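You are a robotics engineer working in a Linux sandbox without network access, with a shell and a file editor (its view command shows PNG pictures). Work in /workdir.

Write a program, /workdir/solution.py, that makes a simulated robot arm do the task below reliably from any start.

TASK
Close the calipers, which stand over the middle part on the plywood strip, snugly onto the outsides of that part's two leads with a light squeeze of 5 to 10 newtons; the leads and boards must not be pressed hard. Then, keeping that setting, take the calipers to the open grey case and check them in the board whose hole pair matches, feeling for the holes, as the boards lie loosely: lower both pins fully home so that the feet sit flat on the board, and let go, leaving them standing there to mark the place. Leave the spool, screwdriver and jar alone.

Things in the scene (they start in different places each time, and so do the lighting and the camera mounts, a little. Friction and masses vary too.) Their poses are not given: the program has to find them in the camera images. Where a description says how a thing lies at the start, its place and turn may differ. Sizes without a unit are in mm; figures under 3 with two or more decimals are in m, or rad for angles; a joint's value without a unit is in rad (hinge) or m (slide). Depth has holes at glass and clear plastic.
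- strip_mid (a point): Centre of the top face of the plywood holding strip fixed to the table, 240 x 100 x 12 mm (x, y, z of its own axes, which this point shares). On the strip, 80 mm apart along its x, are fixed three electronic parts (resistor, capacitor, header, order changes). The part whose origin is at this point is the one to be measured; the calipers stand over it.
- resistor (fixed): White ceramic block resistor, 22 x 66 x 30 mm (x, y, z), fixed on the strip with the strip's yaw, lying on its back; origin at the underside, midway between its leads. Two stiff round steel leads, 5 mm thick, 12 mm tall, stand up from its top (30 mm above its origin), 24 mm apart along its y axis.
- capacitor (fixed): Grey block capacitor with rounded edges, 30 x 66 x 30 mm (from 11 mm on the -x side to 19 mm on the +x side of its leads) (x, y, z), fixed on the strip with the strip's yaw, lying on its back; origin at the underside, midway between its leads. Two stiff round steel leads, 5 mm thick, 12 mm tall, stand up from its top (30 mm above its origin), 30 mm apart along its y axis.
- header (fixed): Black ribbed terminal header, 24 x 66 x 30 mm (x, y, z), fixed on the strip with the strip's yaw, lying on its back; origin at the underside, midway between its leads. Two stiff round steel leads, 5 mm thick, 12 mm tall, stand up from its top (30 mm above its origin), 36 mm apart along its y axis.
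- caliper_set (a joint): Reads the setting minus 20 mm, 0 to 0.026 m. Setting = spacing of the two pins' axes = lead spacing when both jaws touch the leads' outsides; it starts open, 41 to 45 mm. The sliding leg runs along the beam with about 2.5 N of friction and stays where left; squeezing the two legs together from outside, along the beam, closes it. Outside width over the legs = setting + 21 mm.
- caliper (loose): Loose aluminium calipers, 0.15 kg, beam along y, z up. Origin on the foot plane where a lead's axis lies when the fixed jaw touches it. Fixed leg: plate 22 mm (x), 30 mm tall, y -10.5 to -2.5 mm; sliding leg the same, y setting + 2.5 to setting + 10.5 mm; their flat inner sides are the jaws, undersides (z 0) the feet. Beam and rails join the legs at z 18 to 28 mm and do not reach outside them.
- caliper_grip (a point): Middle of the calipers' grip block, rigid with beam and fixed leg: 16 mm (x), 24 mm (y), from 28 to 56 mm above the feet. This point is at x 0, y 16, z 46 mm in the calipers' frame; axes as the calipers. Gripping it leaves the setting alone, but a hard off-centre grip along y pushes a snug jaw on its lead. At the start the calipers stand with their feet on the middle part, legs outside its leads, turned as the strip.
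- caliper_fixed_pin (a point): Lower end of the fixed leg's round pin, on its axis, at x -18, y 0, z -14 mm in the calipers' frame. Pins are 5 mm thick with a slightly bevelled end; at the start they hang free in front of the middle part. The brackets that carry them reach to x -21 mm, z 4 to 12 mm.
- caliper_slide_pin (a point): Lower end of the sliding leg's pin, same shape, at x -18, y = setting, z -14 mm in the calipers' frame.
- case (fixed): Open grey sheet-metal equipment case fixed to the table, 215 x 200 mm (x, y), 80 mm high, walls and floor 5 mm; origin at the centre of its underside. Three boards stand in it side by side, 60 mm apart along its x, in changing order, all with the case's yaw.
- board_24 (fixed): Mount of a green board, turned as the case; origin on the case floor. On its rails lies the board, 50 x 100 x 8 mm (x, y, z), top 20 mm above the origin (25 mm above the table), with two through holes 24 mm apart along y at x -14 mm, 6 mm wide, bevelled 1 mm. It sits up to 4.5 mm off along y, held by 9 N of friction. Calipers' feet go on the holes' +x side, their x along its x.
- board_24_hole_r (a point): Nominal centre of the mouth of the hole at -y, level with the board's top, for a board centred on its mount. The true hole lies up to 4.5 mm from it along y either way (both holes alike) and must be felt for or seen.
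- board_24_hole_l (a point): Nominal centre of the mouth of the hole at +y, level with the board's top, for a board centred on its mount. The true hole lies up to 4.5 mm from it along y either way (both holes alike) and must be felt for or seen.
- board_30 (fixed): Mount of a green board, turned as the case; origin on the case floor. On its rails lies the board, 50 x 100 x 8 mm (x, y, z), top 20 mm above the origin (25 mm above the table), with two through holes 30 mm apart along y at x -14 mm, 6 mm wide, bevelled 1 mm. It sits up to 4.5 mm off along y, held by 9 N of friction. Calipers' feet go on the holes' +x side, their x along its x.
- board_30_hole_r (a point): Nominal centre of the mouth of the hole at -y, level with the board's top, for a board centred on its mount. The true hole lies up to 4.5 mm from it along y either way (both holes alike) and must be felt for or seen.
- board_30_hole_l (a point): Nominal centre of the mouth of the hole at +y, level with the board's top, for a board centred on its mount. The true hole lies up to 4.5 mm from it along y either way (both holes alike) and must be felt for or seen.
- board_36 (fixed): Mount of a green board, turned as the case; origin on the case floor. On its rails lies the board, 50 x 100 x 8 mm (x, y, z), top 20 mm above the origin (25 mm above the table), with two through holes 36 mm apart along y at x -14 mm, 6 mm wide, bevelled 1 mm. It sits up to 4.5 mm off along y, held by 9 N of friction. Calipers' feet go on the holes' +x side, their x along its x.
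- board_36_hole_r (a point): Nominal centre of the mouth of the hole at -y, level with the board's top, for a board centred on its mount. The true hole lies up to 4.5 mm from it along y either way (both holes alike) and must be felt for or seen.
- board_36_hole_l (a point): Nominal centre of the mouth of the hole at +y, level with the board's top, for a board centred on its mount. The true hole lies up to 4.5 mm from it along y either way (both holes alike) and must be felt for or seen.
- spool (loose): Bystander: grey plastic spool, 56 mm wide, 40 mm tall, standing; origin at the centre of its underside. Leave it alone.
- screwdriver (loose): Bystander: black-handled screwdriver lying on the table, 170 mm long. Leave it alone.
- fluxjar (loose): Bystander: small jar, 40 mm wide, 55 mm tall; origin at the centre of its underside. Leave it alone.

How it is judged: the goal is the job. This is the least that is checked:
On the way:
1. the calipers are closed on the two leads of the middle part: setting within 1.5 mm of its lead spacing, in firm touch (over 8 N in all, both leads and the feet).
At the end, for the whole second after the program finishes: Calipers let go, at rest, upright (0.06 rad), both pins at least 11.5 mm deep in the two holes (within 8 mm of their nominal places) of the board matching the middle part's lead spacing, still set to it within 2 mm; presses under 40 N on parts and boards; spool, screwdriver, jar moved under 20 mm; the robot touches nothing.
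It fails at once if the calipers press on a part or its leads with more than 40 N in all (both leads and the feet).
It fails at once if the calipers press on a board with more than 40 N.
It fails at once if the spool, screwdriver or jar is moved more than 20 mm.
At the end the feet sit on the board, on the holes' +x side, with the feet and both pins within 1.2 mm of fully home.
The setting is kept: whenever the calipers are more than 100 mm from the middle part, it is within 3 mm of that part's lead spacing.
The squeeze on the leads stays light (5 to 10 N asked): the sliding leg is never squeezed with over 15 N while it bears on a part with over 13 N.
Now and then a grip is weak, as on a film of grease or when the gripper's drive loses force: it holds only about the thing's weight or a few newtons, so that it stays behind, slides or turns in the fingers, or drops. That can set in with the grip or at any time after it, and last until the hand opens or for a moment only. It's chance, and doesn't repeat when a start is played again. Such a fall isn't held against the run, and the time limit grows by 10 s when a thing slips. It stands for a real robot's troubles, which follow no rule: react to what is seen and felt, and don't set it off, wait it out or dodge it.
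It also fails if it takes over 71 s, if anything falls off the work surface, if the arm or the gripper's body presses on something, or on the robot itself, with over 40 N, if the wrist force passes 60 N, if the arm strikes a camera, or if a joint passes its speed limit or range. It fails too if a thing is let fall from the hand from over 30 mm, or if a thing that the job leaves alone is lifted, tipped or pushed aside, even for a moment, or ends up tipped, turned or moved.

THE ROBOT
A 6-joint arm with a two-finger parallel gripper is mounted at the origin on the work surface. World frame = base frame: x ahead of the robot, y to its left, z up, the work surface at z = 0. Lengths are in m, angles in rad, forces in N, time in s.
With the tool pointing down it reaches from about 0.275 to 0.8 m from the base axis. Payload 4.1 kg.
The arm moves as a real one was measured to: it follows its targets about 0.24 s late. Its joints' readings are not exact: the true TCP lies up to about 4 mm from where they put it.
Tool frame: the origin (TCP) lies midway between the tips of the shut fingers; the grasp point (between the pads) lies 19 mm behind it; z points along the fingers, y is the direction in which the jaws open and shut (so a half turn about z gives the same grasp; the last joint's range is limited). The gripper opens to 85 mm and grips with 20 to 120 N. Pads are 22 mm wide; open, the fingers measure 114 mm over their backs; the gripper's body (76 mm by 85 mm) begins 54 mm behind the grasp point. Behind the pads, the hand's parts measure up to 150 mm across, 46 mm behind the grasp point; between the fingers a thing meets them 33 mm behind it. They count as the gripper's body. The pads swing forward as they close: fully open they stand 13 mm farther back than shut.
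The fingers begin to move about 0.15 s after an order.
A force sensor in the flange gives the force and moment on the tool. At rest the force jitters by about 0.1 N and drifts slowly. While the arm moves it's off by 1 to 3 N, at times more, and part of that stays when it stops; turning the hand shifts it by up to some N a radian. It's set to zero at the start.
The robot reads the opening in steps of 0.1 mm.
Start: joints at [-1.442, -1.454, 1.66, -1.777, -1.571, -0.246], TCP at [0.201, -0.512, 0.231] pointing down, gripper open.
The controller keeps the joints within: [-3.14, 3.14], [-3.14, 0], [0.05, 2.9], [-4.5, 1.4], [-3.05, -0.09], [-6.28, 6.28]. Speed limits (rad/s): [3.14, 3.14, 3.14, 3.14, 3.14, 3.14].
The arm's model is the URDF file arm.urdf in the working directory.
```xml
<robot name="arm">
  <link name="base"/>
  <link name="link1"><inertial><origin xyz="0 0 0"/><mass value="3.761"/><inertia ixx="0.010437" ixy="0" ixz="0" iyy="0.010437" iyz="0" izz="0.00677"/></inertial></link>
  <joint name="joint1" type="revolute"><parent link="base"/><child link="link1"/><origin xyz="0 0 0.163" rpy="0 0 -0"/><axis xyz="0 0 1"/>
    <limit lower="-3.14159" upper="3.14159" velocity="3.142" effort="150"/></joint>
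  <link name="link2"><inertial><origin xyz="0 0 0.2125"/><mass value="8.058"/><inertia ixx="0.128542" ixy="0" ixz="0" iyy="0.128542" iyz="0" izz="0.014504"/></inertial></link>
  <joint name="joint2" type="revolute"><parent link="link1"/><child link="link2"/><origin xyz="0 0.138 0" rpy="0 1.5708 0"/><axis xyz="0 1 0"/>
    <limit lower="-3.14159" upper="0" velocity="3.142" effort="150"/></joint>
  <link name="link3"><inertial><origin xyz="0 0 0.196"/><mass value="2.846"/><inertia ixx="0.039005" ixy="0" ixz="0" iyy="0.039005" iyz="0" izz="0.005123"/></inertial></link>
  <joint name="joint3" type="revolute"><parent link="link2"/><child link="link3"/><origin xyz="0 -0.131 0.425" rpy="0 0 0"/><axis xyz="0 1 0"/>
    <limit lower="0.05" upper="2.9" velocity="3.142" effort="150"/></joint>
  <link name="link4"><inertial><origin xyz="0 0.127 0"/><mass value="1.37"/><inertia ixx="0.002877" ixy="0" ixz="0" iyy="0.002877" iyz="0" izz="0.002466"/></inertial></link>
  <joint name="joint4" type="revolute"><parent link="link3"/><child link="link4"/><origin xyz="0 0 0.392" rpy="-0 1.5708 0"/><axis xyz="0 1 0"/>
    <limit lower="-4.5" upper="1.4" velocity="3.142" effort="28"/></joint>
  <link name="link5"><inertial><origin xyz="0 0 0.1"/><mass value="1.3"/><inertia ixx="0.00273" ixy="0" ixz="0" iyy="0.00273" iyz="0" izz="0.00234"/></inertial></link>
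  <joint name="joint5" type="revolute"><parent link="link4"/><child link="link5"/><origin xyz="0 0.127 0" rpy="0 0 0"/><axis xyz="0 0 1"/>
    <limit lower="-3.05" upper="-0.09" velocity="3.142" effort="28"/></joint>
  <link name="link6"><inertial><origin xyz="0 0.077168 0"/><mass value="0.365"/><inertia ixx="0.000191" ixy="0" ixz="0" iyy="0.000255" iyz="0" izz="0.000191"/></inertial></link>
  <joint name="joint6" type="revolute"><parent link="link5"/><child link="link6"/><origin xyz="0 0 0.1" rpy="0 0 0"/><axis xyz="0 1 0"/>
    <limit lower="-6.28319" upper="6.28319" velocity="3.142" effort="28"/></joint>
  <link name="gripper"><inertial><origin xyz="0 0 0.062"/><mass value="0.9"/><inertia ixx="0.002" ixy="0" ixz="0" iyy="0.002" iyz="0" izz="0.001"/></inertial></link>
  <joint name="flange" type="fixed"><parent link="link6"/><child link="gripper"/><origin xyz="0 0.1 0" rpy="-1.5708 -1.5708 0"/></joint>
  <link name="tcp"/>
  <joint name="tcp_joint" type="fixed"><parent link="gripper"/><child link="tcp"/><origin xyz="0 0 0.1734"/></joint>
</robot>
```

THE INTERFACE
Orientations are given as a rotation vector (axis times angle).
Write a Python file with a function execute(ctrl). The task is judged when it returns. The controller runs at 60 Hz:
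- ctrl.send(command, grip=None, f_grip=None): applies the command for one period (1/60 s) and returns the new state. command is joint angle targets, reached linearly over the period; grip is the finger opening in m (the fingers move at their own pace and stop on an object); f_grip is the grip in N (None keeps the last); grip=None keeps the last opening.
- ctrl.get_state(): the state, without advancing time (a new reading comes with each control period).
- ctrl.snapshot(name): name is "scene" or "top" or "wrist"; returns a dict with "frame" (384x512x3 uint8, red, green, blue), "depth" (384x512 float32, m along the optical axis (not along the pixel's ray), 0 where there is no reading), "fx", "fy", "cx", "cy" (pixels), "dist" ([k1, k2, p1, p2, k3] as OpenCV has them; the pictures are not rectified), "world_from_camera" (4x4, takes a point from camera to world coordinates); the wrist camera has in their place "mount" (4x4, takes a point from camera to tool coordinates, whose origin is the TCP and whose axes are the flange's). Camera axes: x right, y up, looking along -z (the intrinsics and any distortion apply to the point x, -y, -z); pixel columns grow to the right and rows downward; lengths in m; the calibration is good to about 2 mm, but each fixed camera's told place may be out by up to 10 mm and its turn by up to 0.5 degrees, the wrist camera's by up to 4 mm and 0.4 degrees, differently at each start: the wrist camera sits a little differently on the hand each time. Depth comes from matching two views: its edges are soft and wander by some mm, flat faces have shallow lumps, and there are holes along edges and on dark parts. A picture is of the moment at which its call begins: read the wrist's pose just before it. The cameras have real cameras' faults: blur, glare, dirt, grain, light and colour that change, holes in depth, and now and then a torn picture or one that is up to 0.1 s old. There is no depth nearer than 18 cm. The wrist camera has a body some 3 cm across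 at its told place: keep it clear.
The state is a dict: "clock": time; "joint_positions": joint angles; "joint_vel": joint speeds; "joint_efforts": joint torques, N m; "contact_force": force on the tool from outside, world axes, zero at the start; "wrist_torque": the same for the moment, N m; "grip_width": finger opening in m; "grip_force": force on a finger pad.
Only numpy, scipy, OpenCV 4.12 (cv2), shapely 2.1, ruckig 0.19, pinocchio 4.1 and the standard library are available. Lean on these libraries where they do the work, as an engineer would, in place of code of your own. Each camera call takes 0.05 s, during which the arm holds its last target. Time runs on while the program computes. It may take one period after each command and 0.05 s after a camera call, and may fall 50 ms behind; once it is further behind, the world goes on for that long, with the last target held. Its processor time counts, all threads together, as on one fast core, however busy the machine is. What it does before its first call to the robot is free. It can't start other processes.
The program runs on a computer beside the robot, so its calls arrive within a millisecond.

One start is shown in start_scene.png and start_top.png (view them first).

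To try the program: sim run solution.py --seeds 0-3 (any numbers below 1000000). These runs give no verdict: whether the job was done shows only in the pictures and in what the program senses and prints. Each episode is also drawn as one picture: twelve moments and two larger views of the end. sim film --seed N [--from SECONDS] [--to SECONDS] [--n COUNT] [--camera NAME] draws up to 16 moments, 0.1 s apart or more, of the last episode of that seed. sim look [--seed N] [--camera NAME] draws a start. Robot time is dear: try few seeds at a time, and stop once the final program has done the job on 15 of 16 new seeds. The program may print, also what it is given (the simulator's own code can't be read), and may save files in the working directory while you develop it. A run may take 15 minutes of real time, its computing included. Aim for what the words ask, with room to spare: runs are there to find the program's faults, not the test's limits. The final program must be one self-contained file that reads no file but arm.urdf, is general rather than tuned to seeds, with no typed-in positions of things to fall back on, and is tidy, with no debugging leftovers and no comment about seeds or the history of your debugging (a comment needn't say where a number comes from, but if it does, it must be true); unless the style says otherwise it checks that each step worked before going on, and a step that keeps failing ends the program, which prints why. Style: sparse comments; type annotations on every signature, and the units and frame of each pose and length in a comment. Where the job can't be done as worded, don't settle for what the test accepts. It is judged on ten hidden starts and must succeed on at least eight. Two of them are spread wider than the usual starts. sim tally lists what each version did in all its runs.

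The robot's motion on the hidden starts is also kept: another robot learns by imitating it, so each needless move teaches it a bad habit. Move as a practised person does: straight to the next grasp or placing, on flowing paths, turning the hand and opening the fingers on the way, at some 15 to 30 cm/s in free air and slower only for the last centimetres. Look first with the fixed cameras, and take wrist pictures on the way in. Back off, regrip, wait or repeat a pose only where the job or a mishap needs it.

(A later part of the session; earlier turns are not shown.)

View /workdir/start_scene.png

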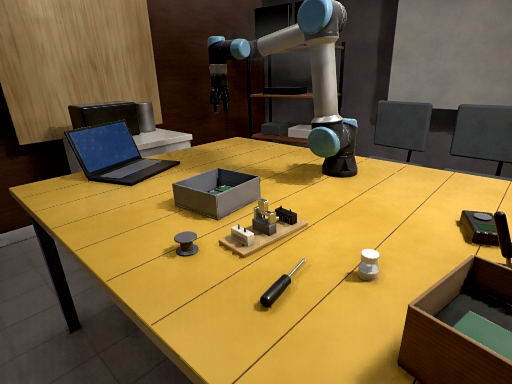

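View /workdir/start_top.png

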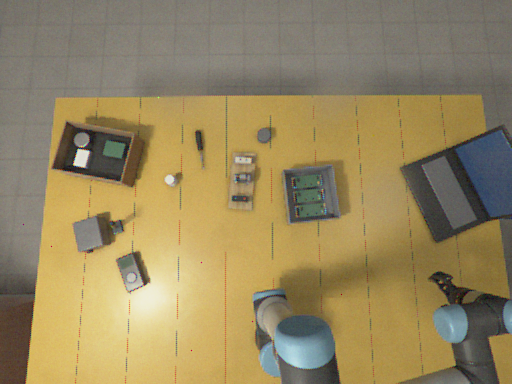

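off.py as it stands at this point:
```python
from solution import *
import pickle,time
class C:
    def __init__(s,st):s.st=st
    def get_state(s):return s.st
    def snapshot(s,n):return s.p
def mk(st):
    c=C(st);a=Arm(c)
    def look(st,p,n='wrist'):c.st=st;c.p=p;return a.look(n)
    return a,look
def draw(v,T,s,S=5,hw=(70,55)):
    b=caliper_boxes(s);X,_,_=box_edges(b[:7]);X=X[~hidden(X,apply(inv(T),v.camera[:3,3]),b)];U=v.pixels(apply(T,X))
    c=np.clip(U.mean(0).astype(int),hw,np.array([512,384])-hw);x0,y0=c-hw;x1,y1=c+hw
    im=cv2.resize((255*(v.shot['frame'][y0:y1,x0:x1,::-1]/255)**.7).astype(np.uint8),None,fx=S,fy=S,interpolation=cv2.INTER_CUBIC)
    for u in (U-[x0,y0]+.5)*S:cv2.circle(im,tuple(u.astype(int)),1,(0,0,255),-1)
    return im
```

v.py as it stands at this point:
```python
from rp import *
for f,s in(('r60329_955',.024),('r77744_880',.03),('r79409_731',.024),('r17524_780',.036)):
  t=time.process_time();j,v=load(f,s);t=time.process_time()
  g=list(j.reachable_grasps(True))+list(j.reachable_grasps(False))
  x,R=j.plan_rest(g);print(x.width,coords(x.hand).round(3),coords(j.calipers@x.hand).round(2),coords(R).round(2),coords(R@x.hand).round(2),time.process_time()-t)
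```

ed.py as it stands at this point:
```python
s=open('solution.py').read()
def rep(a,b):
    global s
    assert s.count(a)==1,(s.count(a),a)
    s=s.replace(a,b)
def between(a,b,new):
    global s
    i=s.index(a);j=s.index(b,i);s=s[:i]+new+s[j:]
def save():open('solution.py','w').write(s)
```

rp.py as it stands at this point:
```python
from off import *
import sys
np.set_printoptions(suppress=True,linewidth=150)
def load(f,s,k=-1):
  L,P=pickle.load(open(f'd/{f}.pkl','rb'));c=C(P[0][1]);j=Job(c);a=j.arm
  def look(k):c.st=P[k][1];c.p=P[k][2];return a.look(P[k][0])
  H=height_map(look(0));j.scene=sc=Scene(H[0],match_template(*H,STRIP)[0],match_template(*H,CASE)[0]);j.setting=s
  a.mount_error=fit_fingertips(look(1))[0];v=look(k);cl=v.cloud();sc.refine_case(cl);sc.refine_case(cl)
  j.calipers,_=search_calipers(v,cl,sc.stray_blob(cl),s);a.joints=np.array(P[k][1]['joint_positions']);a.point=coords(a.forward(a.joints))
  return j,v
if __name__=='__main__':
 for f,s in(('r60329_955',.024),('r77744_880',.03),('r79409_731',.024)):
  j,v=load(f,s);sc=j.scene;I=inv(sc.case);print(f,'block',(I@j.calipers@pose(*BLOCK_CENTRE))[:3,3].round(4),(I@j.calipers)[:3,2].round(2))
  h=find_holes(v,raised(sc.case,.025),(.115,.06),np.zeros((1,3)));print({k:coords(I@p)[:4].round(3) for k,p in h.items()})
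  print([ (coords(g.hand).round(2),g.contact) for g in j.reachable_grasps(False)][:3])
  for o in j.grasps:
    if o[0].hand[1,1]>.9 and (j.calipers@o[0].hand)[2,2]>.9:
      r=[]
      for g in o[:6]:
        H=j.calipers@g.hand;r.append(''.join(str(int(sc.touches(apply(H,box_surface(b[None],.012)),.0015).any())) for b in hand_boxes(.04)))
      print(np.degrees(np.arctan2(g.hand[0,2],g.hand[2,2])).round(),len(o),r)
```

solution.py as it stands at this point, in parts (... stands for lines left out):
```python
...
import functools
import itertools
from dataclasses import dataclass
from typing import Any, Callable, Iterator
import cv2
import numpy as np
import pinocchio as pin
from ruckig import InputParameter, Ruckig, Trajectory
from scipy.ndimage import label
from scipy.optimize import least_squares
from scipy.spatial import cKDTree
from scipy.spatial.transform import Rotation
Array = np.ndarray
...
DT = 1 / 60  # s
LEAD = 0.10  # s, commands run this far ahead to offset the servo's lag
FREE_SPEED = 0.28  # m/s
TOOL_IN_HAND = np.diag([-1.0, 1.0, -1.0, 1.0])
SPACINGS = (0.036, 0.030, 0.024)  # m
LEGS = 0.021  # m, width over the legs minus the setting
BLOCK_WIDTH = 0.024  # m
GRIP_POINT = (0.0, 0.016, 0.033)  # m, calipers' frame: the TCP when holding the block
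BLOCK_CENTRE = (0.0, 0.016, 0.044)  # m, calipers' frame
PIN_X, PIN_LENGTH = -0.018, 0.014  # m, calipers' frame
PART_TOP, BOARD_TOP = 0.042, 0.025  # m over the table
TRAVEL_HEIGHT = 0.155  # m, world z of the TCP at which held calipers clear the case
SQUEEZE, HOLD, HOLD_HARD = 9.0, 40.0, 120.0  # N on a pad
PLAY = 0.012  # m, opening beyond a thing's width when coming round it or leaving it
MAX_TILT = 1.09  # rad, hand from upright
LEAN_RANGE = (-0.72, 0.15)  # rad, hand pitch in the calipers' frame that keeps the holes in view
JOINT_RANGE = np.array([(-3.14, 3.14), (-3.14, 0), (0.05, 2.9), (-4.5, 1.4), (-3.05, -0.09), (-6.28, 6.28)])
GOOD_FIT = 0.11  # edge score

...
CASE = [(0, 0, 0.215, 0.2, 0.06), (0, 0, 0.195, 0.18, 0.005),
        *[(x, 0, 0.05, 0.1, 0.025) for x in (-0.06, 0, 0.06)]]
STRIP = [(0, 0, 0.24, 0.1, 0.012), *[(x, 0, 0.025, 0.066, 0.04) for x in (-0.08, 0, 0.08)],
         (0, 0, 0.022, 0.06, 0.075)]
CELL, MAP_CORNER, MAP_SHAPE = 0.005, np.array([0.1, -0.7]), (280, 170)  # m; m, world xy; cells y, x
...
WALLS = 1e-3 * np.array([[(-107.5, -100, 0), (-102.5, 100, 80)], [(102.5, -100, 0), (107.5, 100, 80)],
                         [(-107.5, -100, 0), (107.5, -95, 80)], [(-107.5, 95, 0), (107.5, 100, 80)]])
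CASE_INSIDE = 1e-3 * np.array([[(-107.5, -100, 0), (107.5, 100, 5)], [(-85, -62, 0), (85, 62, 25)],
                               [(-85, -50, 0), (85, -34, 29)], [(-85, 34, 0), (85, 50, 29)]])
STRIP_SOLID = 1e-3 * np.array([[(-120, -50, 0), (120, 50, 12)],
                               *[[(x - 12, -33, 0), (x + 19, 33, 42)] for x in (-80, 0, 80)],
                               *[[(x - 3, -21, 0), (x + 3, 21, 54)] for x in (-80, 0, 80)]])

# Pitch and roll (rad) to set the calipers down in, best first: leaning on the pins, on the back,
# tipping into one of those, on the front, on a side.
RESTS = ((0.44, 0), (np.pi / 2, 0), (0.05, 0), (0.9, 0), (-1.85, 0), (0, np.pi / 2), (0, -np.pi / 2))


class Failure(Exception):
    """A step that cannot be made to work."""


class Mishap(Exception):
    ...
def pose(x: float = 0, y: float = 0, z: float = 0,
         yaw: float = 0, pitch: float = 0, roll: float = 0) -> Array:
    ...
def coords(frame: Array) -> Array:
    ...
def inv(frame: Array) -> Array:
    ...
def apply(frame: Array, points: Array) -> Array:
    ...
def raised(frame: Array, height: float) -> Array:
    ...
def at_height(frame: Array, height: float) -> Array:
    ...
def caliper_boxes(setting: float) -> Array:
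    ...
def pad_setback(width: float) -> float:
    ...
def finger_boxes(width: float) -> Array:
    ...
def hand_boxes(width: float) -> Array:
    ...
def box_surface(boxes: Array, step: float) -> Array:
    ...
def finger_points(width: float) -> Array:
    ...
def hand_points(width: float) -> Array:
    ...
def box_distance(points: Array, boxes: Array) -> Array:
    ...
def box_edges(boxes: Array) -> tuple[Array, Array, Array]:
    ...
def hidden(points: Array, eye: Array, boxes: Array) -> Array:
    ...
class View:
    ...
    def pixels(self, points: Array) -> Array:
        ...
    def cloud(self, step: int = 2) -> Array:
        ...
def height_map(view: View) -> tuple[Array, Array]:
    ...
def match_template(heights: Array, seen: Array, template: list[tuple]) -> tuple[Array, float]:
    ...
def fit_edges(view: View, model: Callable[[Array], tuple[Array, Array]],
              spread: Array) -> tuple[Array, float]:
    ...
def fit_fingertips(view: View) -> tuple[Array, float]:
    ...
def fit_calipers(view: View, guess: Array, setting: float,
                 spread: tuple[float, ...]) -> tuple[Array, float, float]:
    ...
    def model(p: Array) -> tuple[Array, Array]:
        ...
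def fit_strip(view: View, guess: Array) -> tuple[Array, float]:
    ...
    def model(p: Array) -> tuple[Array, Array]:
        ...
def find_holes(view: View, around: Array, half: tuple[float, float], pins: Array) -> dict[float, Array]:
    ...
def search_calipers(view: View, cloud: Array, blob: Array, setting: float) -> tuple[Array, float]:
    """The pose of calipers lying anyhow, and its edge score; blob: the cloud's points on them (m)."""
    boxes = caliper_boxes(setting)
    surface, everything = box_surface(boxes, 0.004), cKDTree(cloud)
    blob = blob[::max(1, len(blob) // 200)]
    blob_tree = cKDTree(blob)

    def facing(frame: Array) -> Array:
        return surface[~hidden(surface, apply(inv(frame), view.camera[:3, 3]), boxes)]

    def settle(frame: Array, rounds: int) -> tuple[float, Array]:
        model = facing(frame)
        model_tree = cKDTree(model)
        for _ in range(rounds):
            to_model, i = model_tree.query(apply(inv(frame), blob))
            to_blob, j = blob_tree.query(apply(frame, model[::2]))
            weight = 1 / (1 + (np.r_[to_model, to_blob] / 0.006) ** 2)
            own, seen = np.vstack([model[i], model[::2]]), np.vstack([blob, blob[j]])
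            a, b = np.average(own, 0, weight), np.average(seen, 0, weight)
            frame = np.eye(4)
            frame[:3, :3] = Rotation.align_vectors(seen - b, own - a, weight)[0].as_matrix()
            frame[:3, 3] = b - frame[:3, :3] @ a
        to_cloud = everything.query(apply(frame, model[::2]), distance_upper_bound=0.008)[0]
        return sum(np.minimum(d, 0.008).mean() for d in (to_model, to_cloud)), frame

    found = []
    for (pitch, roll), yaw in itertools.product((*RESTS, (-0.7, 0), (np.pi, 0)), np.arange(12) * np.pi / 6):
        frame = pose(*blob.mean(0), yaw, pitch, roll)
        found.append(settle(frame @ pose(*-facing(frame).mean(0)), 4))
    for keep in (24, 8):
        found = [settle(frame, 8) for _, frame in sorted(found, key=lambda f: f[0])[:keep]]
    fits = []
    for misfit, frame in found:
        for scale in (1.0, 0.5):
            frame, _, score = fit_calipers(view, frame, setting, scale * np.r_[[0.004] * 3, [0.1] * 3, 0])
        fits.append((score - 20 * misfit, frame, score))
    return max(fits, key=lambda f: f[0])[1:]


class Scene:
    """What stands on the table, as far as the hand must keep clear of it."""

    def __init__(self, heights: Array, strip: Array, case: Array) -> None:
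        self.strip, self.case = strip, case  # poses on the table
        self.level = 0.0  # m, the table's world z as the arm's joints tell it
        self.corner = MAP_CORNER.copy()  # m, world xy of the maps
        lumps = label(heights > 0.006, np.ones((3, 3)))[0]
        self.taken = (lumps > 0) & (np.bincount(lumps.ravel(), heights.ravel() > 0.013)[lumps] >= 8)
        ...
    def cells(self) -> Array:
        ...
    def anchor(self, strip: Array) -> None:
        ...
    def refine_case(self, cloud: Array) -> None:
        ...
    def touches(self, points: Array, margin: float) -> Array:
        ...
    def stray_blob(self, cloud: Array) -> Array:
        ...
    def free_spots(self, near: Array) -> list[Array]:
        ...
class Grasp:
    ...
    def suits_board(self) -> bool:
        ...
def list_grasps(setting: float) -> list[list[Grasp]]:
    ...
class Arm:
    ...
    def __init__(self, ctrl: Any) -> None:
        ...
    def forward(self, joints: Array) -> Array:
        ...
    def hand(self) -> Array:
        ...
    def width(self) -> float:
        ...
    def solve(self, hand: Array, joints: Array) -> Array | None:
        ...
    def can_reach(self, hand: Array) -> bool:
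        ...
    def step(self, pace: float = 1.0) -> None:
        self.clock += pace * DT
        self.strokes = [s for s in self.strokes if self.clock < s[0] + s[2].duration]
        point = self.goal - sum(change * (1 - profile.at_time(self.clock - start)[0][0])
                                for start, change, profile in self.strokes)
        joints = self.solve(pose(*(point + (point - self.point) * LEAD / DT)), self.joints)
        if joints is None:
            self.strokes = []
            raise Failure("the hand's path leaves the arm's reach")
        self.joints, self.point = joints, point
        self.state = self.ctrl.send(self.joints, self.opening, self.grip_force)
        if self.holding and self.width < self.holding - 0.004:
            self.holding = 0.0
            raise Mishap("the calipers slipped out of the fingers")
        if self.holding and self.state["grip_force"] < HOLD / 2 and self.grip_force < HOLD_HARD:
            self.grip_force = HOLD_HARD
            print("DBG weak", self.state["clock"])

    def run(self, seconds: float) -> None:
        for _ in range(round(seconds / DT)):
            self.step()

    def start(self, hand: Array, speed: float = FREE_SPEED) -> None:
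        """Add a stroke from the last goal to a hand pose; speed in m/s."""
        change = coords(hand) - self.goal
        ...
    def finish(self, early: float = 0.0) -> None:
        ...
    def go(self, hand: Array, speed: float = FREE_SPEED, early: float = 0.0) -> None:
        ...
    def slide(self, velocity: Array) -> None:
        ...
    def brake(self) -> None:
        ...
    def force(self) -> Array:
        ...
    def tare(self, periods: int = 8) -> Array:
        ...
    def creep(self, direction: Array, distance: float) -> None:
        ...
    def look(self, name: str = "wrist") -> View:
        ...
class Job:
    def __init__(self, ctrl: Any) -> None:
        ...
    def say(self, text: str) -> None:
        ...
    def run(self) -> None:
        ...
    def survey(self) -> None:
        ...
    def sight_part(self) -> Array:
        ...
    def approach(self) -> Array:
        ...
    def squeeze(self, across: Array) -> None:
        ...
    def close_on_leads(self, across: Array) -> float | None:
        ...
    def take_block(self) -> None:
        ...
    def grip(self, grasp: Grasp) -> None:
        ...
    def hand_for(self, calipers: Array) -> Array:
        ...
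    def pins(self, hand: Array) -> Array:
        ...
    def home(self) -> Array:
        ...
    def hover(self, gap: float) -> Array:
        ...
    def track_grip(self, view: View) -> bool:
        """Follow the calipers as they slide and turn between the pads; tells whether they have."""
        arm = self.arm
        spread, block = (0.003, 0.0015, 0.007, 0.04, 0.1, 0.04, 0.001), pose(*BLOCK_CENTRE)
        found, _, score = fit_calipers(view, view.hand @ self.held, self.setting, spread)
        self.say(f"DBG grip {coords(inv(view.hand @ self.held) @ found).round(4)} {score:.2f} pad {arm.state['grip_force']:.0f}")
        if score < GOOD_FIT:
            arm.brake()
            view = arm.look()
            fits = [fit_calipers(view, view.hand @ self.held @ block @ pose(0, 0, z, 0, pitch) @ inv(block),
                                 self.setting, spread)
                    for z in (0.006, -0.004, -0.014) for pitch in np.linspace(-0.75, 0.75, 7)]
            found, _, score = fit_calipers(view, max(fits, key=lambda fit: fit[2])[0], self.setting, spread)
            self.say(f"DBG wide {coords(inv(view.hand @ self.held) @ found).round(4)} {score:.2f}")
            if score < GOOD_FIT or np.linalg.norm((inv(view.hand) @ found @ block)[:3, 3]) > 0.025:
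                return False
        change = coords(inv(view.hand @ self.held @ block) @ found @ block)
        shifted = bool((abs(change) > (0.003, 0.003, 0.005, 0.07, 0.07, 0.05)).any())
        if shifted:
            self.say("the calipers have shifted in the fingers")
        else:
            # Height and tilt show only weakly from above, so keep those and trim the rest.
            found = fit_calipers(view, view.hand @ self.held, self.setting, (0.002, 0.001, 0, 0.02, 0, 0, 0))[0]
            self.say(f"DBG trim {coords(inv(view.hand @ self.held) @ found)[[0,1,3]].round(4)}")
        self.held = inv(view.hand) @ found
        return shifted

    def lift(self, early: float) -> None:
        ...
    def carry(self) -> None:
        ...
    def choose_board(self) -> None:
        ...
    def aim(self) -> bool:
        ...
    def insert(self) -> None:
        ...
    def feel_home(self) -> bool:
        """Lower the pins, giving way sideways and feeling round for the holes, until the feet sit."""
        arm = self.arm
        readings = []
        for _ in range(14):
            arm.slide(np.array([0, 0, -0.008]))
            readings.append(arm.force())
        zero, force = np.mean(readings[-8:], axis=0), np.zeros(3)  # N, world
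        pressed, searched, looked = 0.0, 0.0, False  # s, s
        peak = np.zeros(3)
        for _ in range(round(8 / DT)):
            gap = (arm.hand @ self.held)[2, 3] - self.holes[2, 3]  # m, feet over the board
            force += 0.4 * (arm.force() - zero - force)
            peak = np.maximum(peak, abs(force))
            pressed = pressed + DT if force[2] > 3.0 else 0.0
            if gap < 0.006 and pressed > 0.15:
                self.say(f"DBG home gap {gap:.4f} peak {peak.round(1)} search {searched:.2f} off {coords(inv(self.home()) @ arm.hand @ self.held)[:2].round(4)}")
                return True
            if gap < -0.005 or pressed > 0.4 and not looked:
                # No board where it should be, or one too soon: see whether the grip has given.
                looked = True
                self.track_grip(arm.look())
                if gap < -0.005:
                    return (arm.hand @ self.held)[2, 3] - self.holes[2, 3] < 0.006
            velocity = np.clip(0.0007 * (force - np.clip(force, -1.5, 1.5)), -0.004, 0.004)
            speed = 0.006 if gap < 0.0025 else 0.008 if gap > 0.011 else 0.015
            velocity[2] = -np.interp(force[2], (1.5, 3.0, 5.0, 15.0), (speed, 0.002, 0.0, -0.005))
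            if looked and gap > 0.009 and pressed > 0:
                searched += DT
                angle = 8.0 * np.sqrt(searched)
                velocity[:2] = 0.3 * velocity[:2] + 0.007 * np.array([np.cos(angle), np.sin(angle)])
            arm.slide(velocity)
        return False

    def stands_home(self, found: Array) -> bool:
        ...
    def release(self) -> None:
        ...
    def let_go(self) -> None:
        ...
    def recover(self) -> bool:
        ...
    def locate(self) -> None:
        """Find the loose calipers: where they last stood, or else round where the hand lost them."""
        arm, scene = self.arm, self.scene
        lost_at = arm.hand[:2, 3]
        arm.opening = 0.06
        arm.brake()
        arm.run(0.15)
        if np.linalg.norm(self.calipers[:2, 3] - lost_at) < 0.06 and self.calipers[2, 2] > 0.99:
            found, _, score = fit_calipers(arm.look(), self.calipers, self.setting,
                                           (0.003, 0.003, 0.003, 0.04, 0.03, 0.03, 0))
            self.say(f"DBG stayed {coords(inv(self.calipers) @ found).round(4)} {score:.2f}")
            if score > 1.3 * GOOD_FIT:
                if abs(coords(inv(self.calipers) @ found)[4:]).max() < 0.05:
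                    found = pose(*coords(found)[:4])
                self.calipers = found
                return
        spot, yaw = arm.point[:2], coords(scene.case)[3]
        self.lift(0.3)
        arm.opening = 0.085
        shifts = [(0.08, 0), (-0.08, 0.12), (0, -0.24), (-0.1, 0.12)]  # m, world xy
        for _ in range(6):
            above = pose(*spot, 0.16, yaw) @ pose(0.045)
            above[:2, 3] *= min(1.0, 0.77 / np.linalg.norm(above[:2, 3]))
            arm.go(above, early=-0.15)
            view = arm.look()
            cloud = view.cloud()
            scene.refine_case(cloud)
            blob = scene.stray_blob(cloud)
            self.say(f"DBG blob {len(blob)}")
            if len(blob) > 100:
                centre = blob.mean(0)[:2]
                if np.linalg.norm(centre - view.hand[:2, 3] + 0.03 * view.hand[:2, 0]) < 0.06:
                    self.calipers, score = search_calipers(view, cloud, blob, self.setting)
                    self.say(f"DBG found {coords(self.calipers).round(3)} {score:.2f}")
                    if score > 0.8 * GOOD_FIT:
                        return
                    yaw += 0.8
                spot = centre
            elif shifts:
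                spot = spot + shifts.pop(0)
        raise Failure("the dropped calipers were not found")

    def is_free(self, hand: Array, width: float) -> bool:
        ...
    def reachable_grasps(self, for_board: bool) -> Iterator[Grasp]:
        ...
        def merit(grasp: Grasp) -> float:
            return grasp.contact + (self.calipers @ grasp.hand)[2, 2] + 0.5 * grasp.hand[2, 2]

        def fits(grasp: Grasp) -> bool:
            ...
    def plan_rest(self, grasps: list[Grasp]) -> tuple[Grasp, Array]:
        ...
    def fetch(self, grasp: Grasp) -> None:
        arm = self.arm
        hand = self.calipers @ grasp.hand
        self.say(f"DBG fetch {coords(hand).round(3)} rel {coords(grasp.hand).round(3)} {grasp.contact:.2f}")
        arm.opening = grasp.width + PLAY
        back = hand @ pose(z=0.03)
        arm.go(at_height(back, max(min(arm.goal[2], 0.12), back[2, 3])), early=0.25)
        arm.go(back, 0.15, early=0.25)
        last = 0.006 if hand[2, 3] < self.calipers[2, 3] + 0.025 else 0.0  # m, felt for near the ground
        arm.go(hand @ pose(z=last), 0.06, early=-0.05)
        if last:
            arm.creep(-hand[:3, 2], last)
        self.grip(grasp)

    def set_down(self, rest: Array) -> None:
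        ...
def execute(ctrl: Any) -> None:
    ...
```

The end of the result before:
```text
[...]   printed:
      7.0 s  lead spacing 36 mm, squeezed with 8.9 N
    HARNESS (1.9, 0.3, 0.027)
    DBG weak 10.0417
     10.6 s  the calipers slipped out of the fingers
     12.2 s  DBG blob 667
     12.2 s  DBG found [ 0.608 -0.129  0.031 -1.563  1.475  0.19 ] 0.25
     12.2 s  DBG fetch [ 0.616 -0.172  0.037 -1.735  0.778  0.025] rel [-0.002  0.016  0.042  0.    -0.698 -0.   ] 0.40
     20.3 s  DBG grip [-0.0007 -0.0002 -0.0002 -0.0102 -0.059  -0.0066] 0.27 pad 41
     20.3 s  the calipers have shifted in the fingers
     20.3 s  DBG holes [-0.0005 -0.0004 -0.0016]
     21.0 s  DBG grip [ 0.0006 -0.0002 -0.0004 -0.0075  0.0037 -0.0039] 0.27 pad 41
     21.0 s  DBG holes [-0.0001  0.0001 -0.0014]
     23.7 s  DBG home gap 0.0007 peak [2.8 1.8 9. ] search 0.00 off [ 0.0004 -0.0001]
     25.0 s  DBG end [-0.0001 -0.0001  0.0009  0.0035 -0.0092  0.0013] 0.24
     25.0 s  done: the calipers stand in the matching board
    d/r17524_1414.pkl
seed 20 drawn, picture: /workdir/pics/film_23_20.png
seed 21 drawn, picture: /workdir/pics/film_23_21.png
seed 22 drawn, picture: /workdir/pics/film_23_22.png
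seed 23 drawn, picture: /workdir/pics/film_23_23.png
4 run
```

```bash
cd /workdir; cat > v.py <<'E'
from off import *
L,P=pickle.load(open('d/r79409_4952.pkl','rb'));a,look=mk(L[0][2]);a.mount_error=fit_fingertips(look(*P[1][1:]))[0]
F=np.array([s['contact_force'] for q,g,s in L]);t=np.array([s['clock'] for q,g,s in L]);n=np.linalg.norm(F,axis=1)
for i in np.flatnonzero(n>17)[::6]:print(t[i].round(2),F[i].round(1),a.forward(L[i][2]['joint_positions'])[:3,3].round(4),L[i][2]['grip_width'],round(L[i][2]['grip_force']))
for q,g,s in L:
  if 18.4<s['clock']<18.8 or 44.7<s['clock']<45.1:print(round(s['clock'],2),round(s['grip_width']*1e3,1),round(s['grip_force']),end=' | ')
print([(k,round(p[1]['clock'],1)) for k,p in enumerate(P)])
I=[cv2.resize(p[2]['frame'][120:330,150:360,::-1],None,fx=2.3,fy=2.3) for p in P if p[1]['clock']>72][:9];I=I[:3]+I[4:]
cv2.imwrite('pics/a.png',np.vstack([np.hstack(I[:4]),np.hstack(I[4:8])]))
E
python3 v.py
```

View /workdir/pics/a.png

```text
86.28 [-3.   4.  17.4] [ 0.5376 -0.1358  0.0563] 0.036064 8
86.38 [-7.2  4.5 24.9] [ 0.5384 -0.1361  0.0559] 0.036064 12
86.48 [-7.6  4.6 26.3] [ 0.5386 -0.1362  0.0558] 0.036064 13
86.58 [-6.7  2.3 38.4] [ 0.539  -0.1363  0.0562] 0.023744 42
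86.68 [-6.8  2.8 33.4] [ 0.5392 -0.1364  0.0564] 0.02352 40
86.78 [-2.6  1.4 21.2] [ 0.539  -0.1364  0.0568] 0.023407999999999998 39
18.41 22.7 42 | 18.43 22.7 42 | 18.44 22.7 42 | 18.46 22.7 42 | 18.48 22.7 42 | 18.49 22.7 42 | 18.51 22.7 42 | 18.52 22.7 41 | 18.54 22.7 41 | 18.56 22.7 41 | 18.57 22.7 41 | 18.59 22.7 41 | 18.61 23.5 18 | 18.62 23.6 14 | 18.64 23.6 12 | 18.66 23.7 9 | 18.68 23.7 8 | 18.69 23.7 8 | 18.71 23.7 7 | 18.73 23.7 5 | 18.74 23.7 4 | 18.76 23.6 2 | 18.77 22.0 0 | 18.79 19.3 0 | 44.72 22.7 42 | 44.73 22.7 42 | 44.75 22.7 42 | 44.77 22.7 42 | 44.78 22.7 42 | 44.8 22.7 42 | 44.82 22.7 42 | 44.83 22.7 42 | 44.85 22.7 42 | 44.87 22.7 42 | 44.88 23.5 18 | 44.9 23.6 13 | 44.92 23.9 6 | 44.93 23.9 5 | 44.95 23.9 5 | 44.97 23.9 4 | 44.98 23.9 4 | 45.0 23.9 4 | 45.02 23.9 3 | 45.03 23.9 2 | 45.05 23.9 2 | 45.07 23.5 2 | 45.08 21.5 0 | [(0, 0.0), (1, 0.2), (2, 3.5), (3, 4.6), (4, 7.5), (5, 10.2), (6, 11.7), (7, 13.0), (8, 21.9), (9, 38.7), (10, 48.7), (11, 61.3), (12, 63.6), (13, 72.1), (14, 73.8), (15, 81.5), (16, 81.5), (17, 81.6), (18, 81.8), (19, 83.7), (20, 88.5), (21, 90.8)]
```

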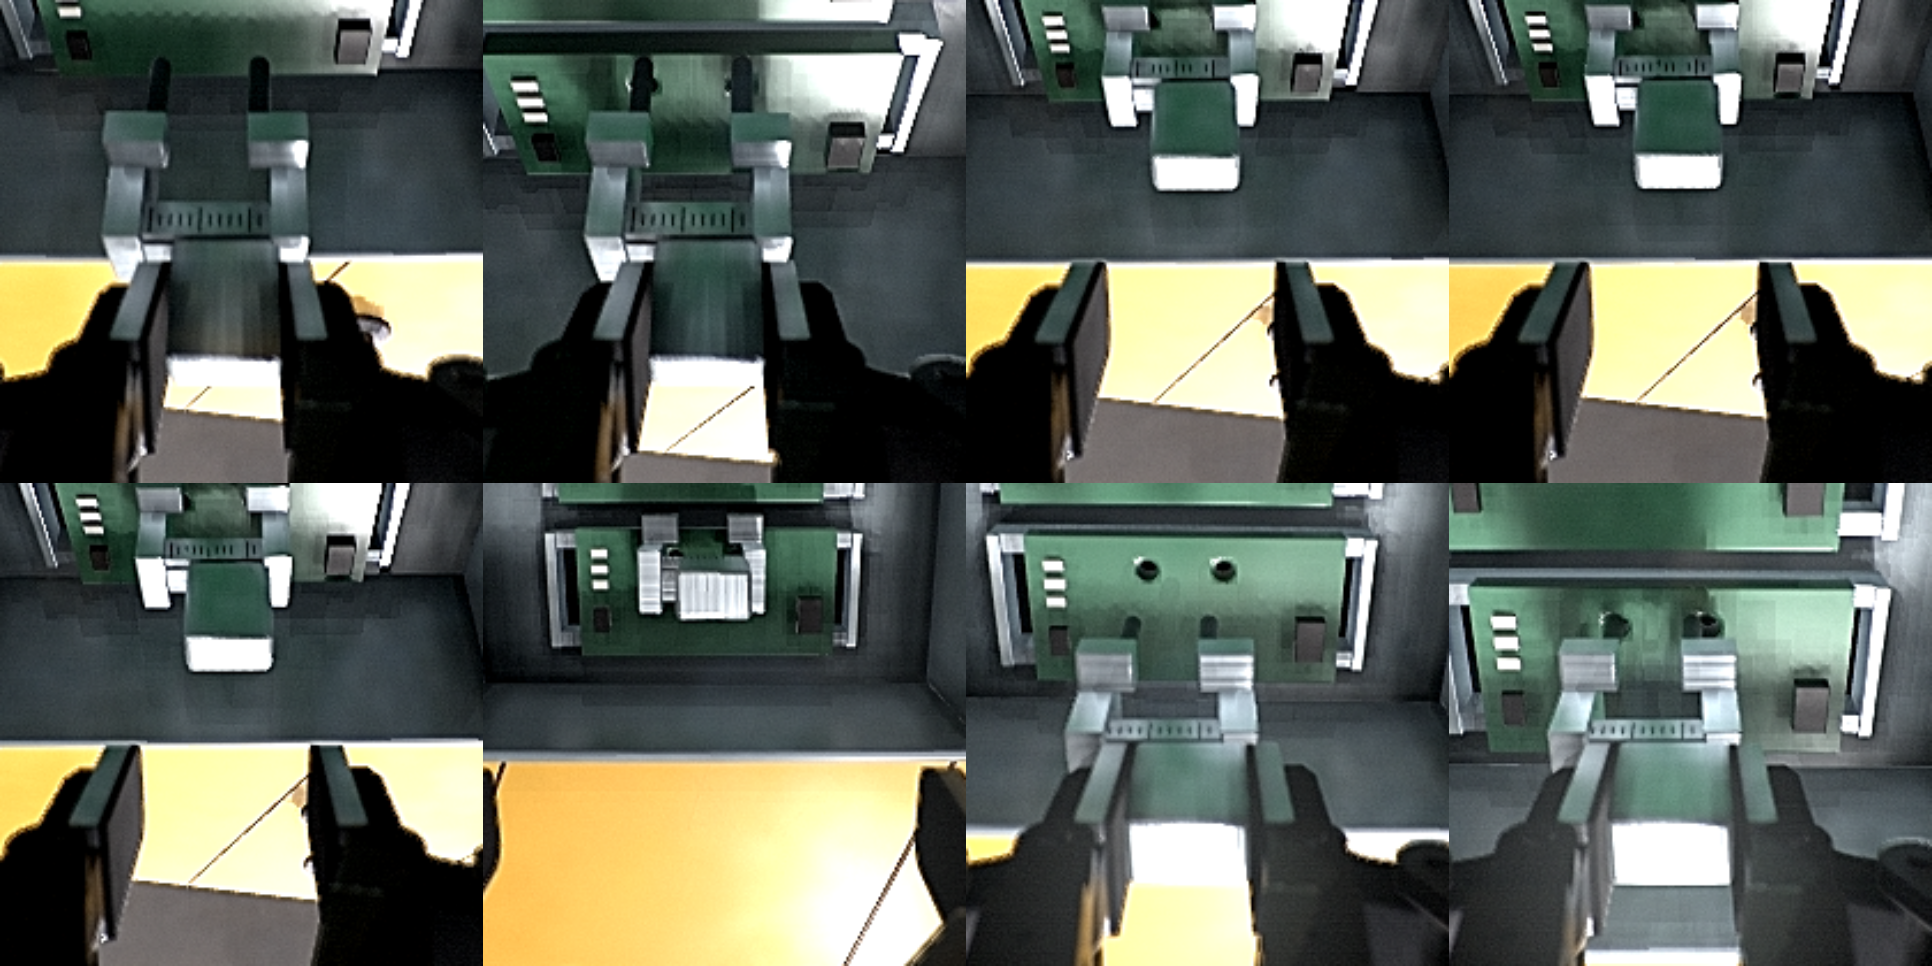

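```bash
cd /workdir; python3 - <<'E'
from ed import *
between("        if self.holding and self.state[\"grip_force\"] < HOLD / 2","\n    def run(self, seconds","")
rep("SQUEEZE, HOLD, HOLD_HARD = 9.0, 40.0, 120.0","SQUEEZE, HOLD = 9.0, 40.0")
between("    fits = []\n    for misfit, frame in found","\n\nclass Scene",'''    fits = []
    for misfit, rough in found:
        frame = rough
        for scale in (1.0, 0.5):
            frame, _, score = fit_calipers(view, frame, setting, scale * np.r_[[0.004] * 3, [0.1] * 3, 0])
        # Depth tells the range better than edges do.
        middle = np.array([0, setting / 2, 0.025])
        ray = apply(frame, middle) - view.camera[:3, 3]
        farther = (apply(rough, middle) - apply(frame, middle)) @ ray / (ray @ ray)
        fits.append((score - 20 * misfit, pose(*farther * ray) @ frame, score))
    return max(fits, key=lambda f: f[0])[1:]
''')
rep('''            cloud = view.cloud()
            scene.refine_case''','''            cloud = view.cloud()
            rise = np.median(cloud[abs(cloud[:, 2] - scene.level) < 0.01, 2]) - scene.level
            view.camera, cloud = raised(view.camera, -rise), cloud - (0, 0, rise)
            scene.refine_case''')
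rep('''                if abs(coords(inv(self.calipers) @ found)[4:]).max() < 0.05:
                    found = pose(*coords(found)[:4])
                self.calipers = found
                return
''','''                change = abs(coords(inv(self.calipers) @ found))
                if change[2] < 0.004 and change[4:].max() < 0.05:
                    found = at_height(pose(*coords(found)[:4]), self.calipers[2, 3])
                self.calipers = found
                return
''')
rep("return grasp.contact + (self","return min(grasp.contact, 0.6) + (self")
between("        last = 0.006 if","        self.grip(grasp)",'''        arm.go(hand @ pose(z=0.005), 0.08, early=-0.05)
        arm.creep(-hand[:3, 2], 0.005)
''')
rep('''        change = coords(inv(view.hand @ self.held @ block) @ found @ block)
        shifted = bool((abs(change) > (0.003, 0.003, 0.005, 0.07, 0.07, 0.05)).any())
''','''        change = coords(inv(view.hand @ self.held) @ found)
        shifted = bool((abs(change) > (0.002, 0.0015, 0.005, 0.06, 0.06, 0.04)).any())
''')
rep('''        else:
            # Height and tilt''','''        elif self.held[2, 2] > 0.97:
            # Height and tilt''')
rep('''                self.track_grip(arm.look())
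                if gap < -0.005:
''','''                if self.track_grip(arm.look()) or gap < -0.005:
''')
rep('''            if looked and gap > 0.009 and pressed > 0:
                searched += DT
''','''            if looked and gap > 0.009 and pressed > 0:
                searched += DT
                if searched > 3.0:
                    break
''')
rep("velocity[:2] = 0.3 * velocity[:2] + 0.007 *","velocity[:2] = 0.007 *")
rep('''best first: leaning on the pins, on the back,
# tipping into one of those, on the front, on a side.
RESTS = ((0.44, 0), (np.pi / 2, 0), (0.05, 0), (0.9, 0),''','''best first: on the back, tipping onto it,
# on the front, on a side.
RESTS = ((np.pi / 2, 0), (0.9, 0), (0.44, 0), (0.05, 0),''')
save()
E
cat > v.py <<'E'
from rp import *
I=[]
for f,s,ks,lev in(('r79409_4952',.024,(7,9,12,19),.0013),('r60329_2283',.024,(7,8),-.0013),('r77744_2230',.03,(6,7),0.0001),('r17524_1414',.036,(6,),.0017)):
  L,P=pickle.load(open(f'd/{f}.pkl','rb'));j,_=load(f,s,ks[0]);a=j.arm;c=a.ctrl;sc=j.scene;sc.level=lev
  for k in ks:
    c.st=P[k][1];c.p=P[k][2];v=a.look();cl=v.cloud();rise=np.median(cl[abs(cl[:,2]-lev)<.01,2])-lev;v.camera=raised(v.camera,-rise);cl=cl-(0,0,rise);sc.refine_case(cl)
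    T,q=search_calipers(v,cl,sc.stray_blob(cl),s);print(f,k,round(rise,4),'lowest',round(apply(T,box_surface(caliper_boxes(s),1))[:,2].min()-lev,4),coords(T).round(4),round(q,2))
    if k==19:
      for k in(20,21):
        c.st=P[k][1];c.p=P[k][2];v=a.look();g=v.hand@inv(pose(.002,.016,.033,0,-.175))
        for _ in range(3):g,se,q=fit_calipers(v,g,s,(0.003, 0.0015, 0.007, 0.04, 0.1, 0.04, 0.001));print(coords(inv(g)@v.hand).round(4),se,q)
        I.append(draw(v,g,se,6,(60,70)))
cv2.imwrite('pics/a.png',np.hstack(I))
E
OMP_NUM_THREADS=1 python3 v.py
```

View /workdir/pics/a.png

```text
r79409_4952 7 -0.0002 lowest -0.0006 [ 0.4566 -0.0233  0.0243  1.5566 -1.2792  3.1257] 0.21
r79409_4952 9 0.0004 lowest -0.0016 [ 0.452   0.3037  0.0232  0.0338 -1.2915  3.1331] 0.2
r79409_4952 12 0.0001 lowest -0.0008 [ 0.4436  0.2804  0.0115  0.0401  1.5523 -0.06  ] 0.2
r79409_4952 19 0.001 lowest 0.0105 [ 0.5405 -0.1524  0.0261  0.3832  0.0233 -0.0259] 0.25
[ 0.0016  0.0166  0.0323  0.0094 -0.1924  0.0015] 0.024246598166763396 0.17421288788318634
[ 0.0016  0.0167  0.0324  0.0066 -0.1872 -0.0075] 0.02421719472958312 0.17921893298625946
[ 0.0014  0.0167  0.0326  0.007  -0.2026 -0.0071] 0.02423999625936752 0.18071769177913666
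[ 0.0013  0.0168  0.0333 -0.005  -0.2013 -0.0197] 0.024484751496397446 0.17597666382789612
[ 0.0013  0.0167  0.0329 -0.0011 -0.1997 -0.0153] 0.024839741146202517 0.18305504322052002
[ 0.0015  0.0166  0.0331 -0.0033 -0.1908 -0.009 ] 0.02506294210401475 0.18132224678993225
r60329_2283 7 0.003 lowest 0.0236 [ 0.5915 -0.2951  0.0335  0.1243  1.5473  0.7517] 0.22
r60329_2283 8 0.0008 lowest -0.0004 [ 0.5014 -0.0424  0.0096 -0.5014  1.5517 -0.4447] 0.21
r77744_2230 6 0.0009 lowest 0.0245 [ 0.499  -0.3837  0.0357 -0.9015  1.5684 -0.9487] 0.18
r77744_2230 7 -0.0002 lowest -0.0011 [ 0.5043 -0.0907  0.01    0.0758  1.5554  0.0822] 0.19
r17524_1414 6 0.0015 lowest 0.0171 [ 0.6074 -0.1287  0.0299 -1.6162  1.4657  0.1411] 0.25
```

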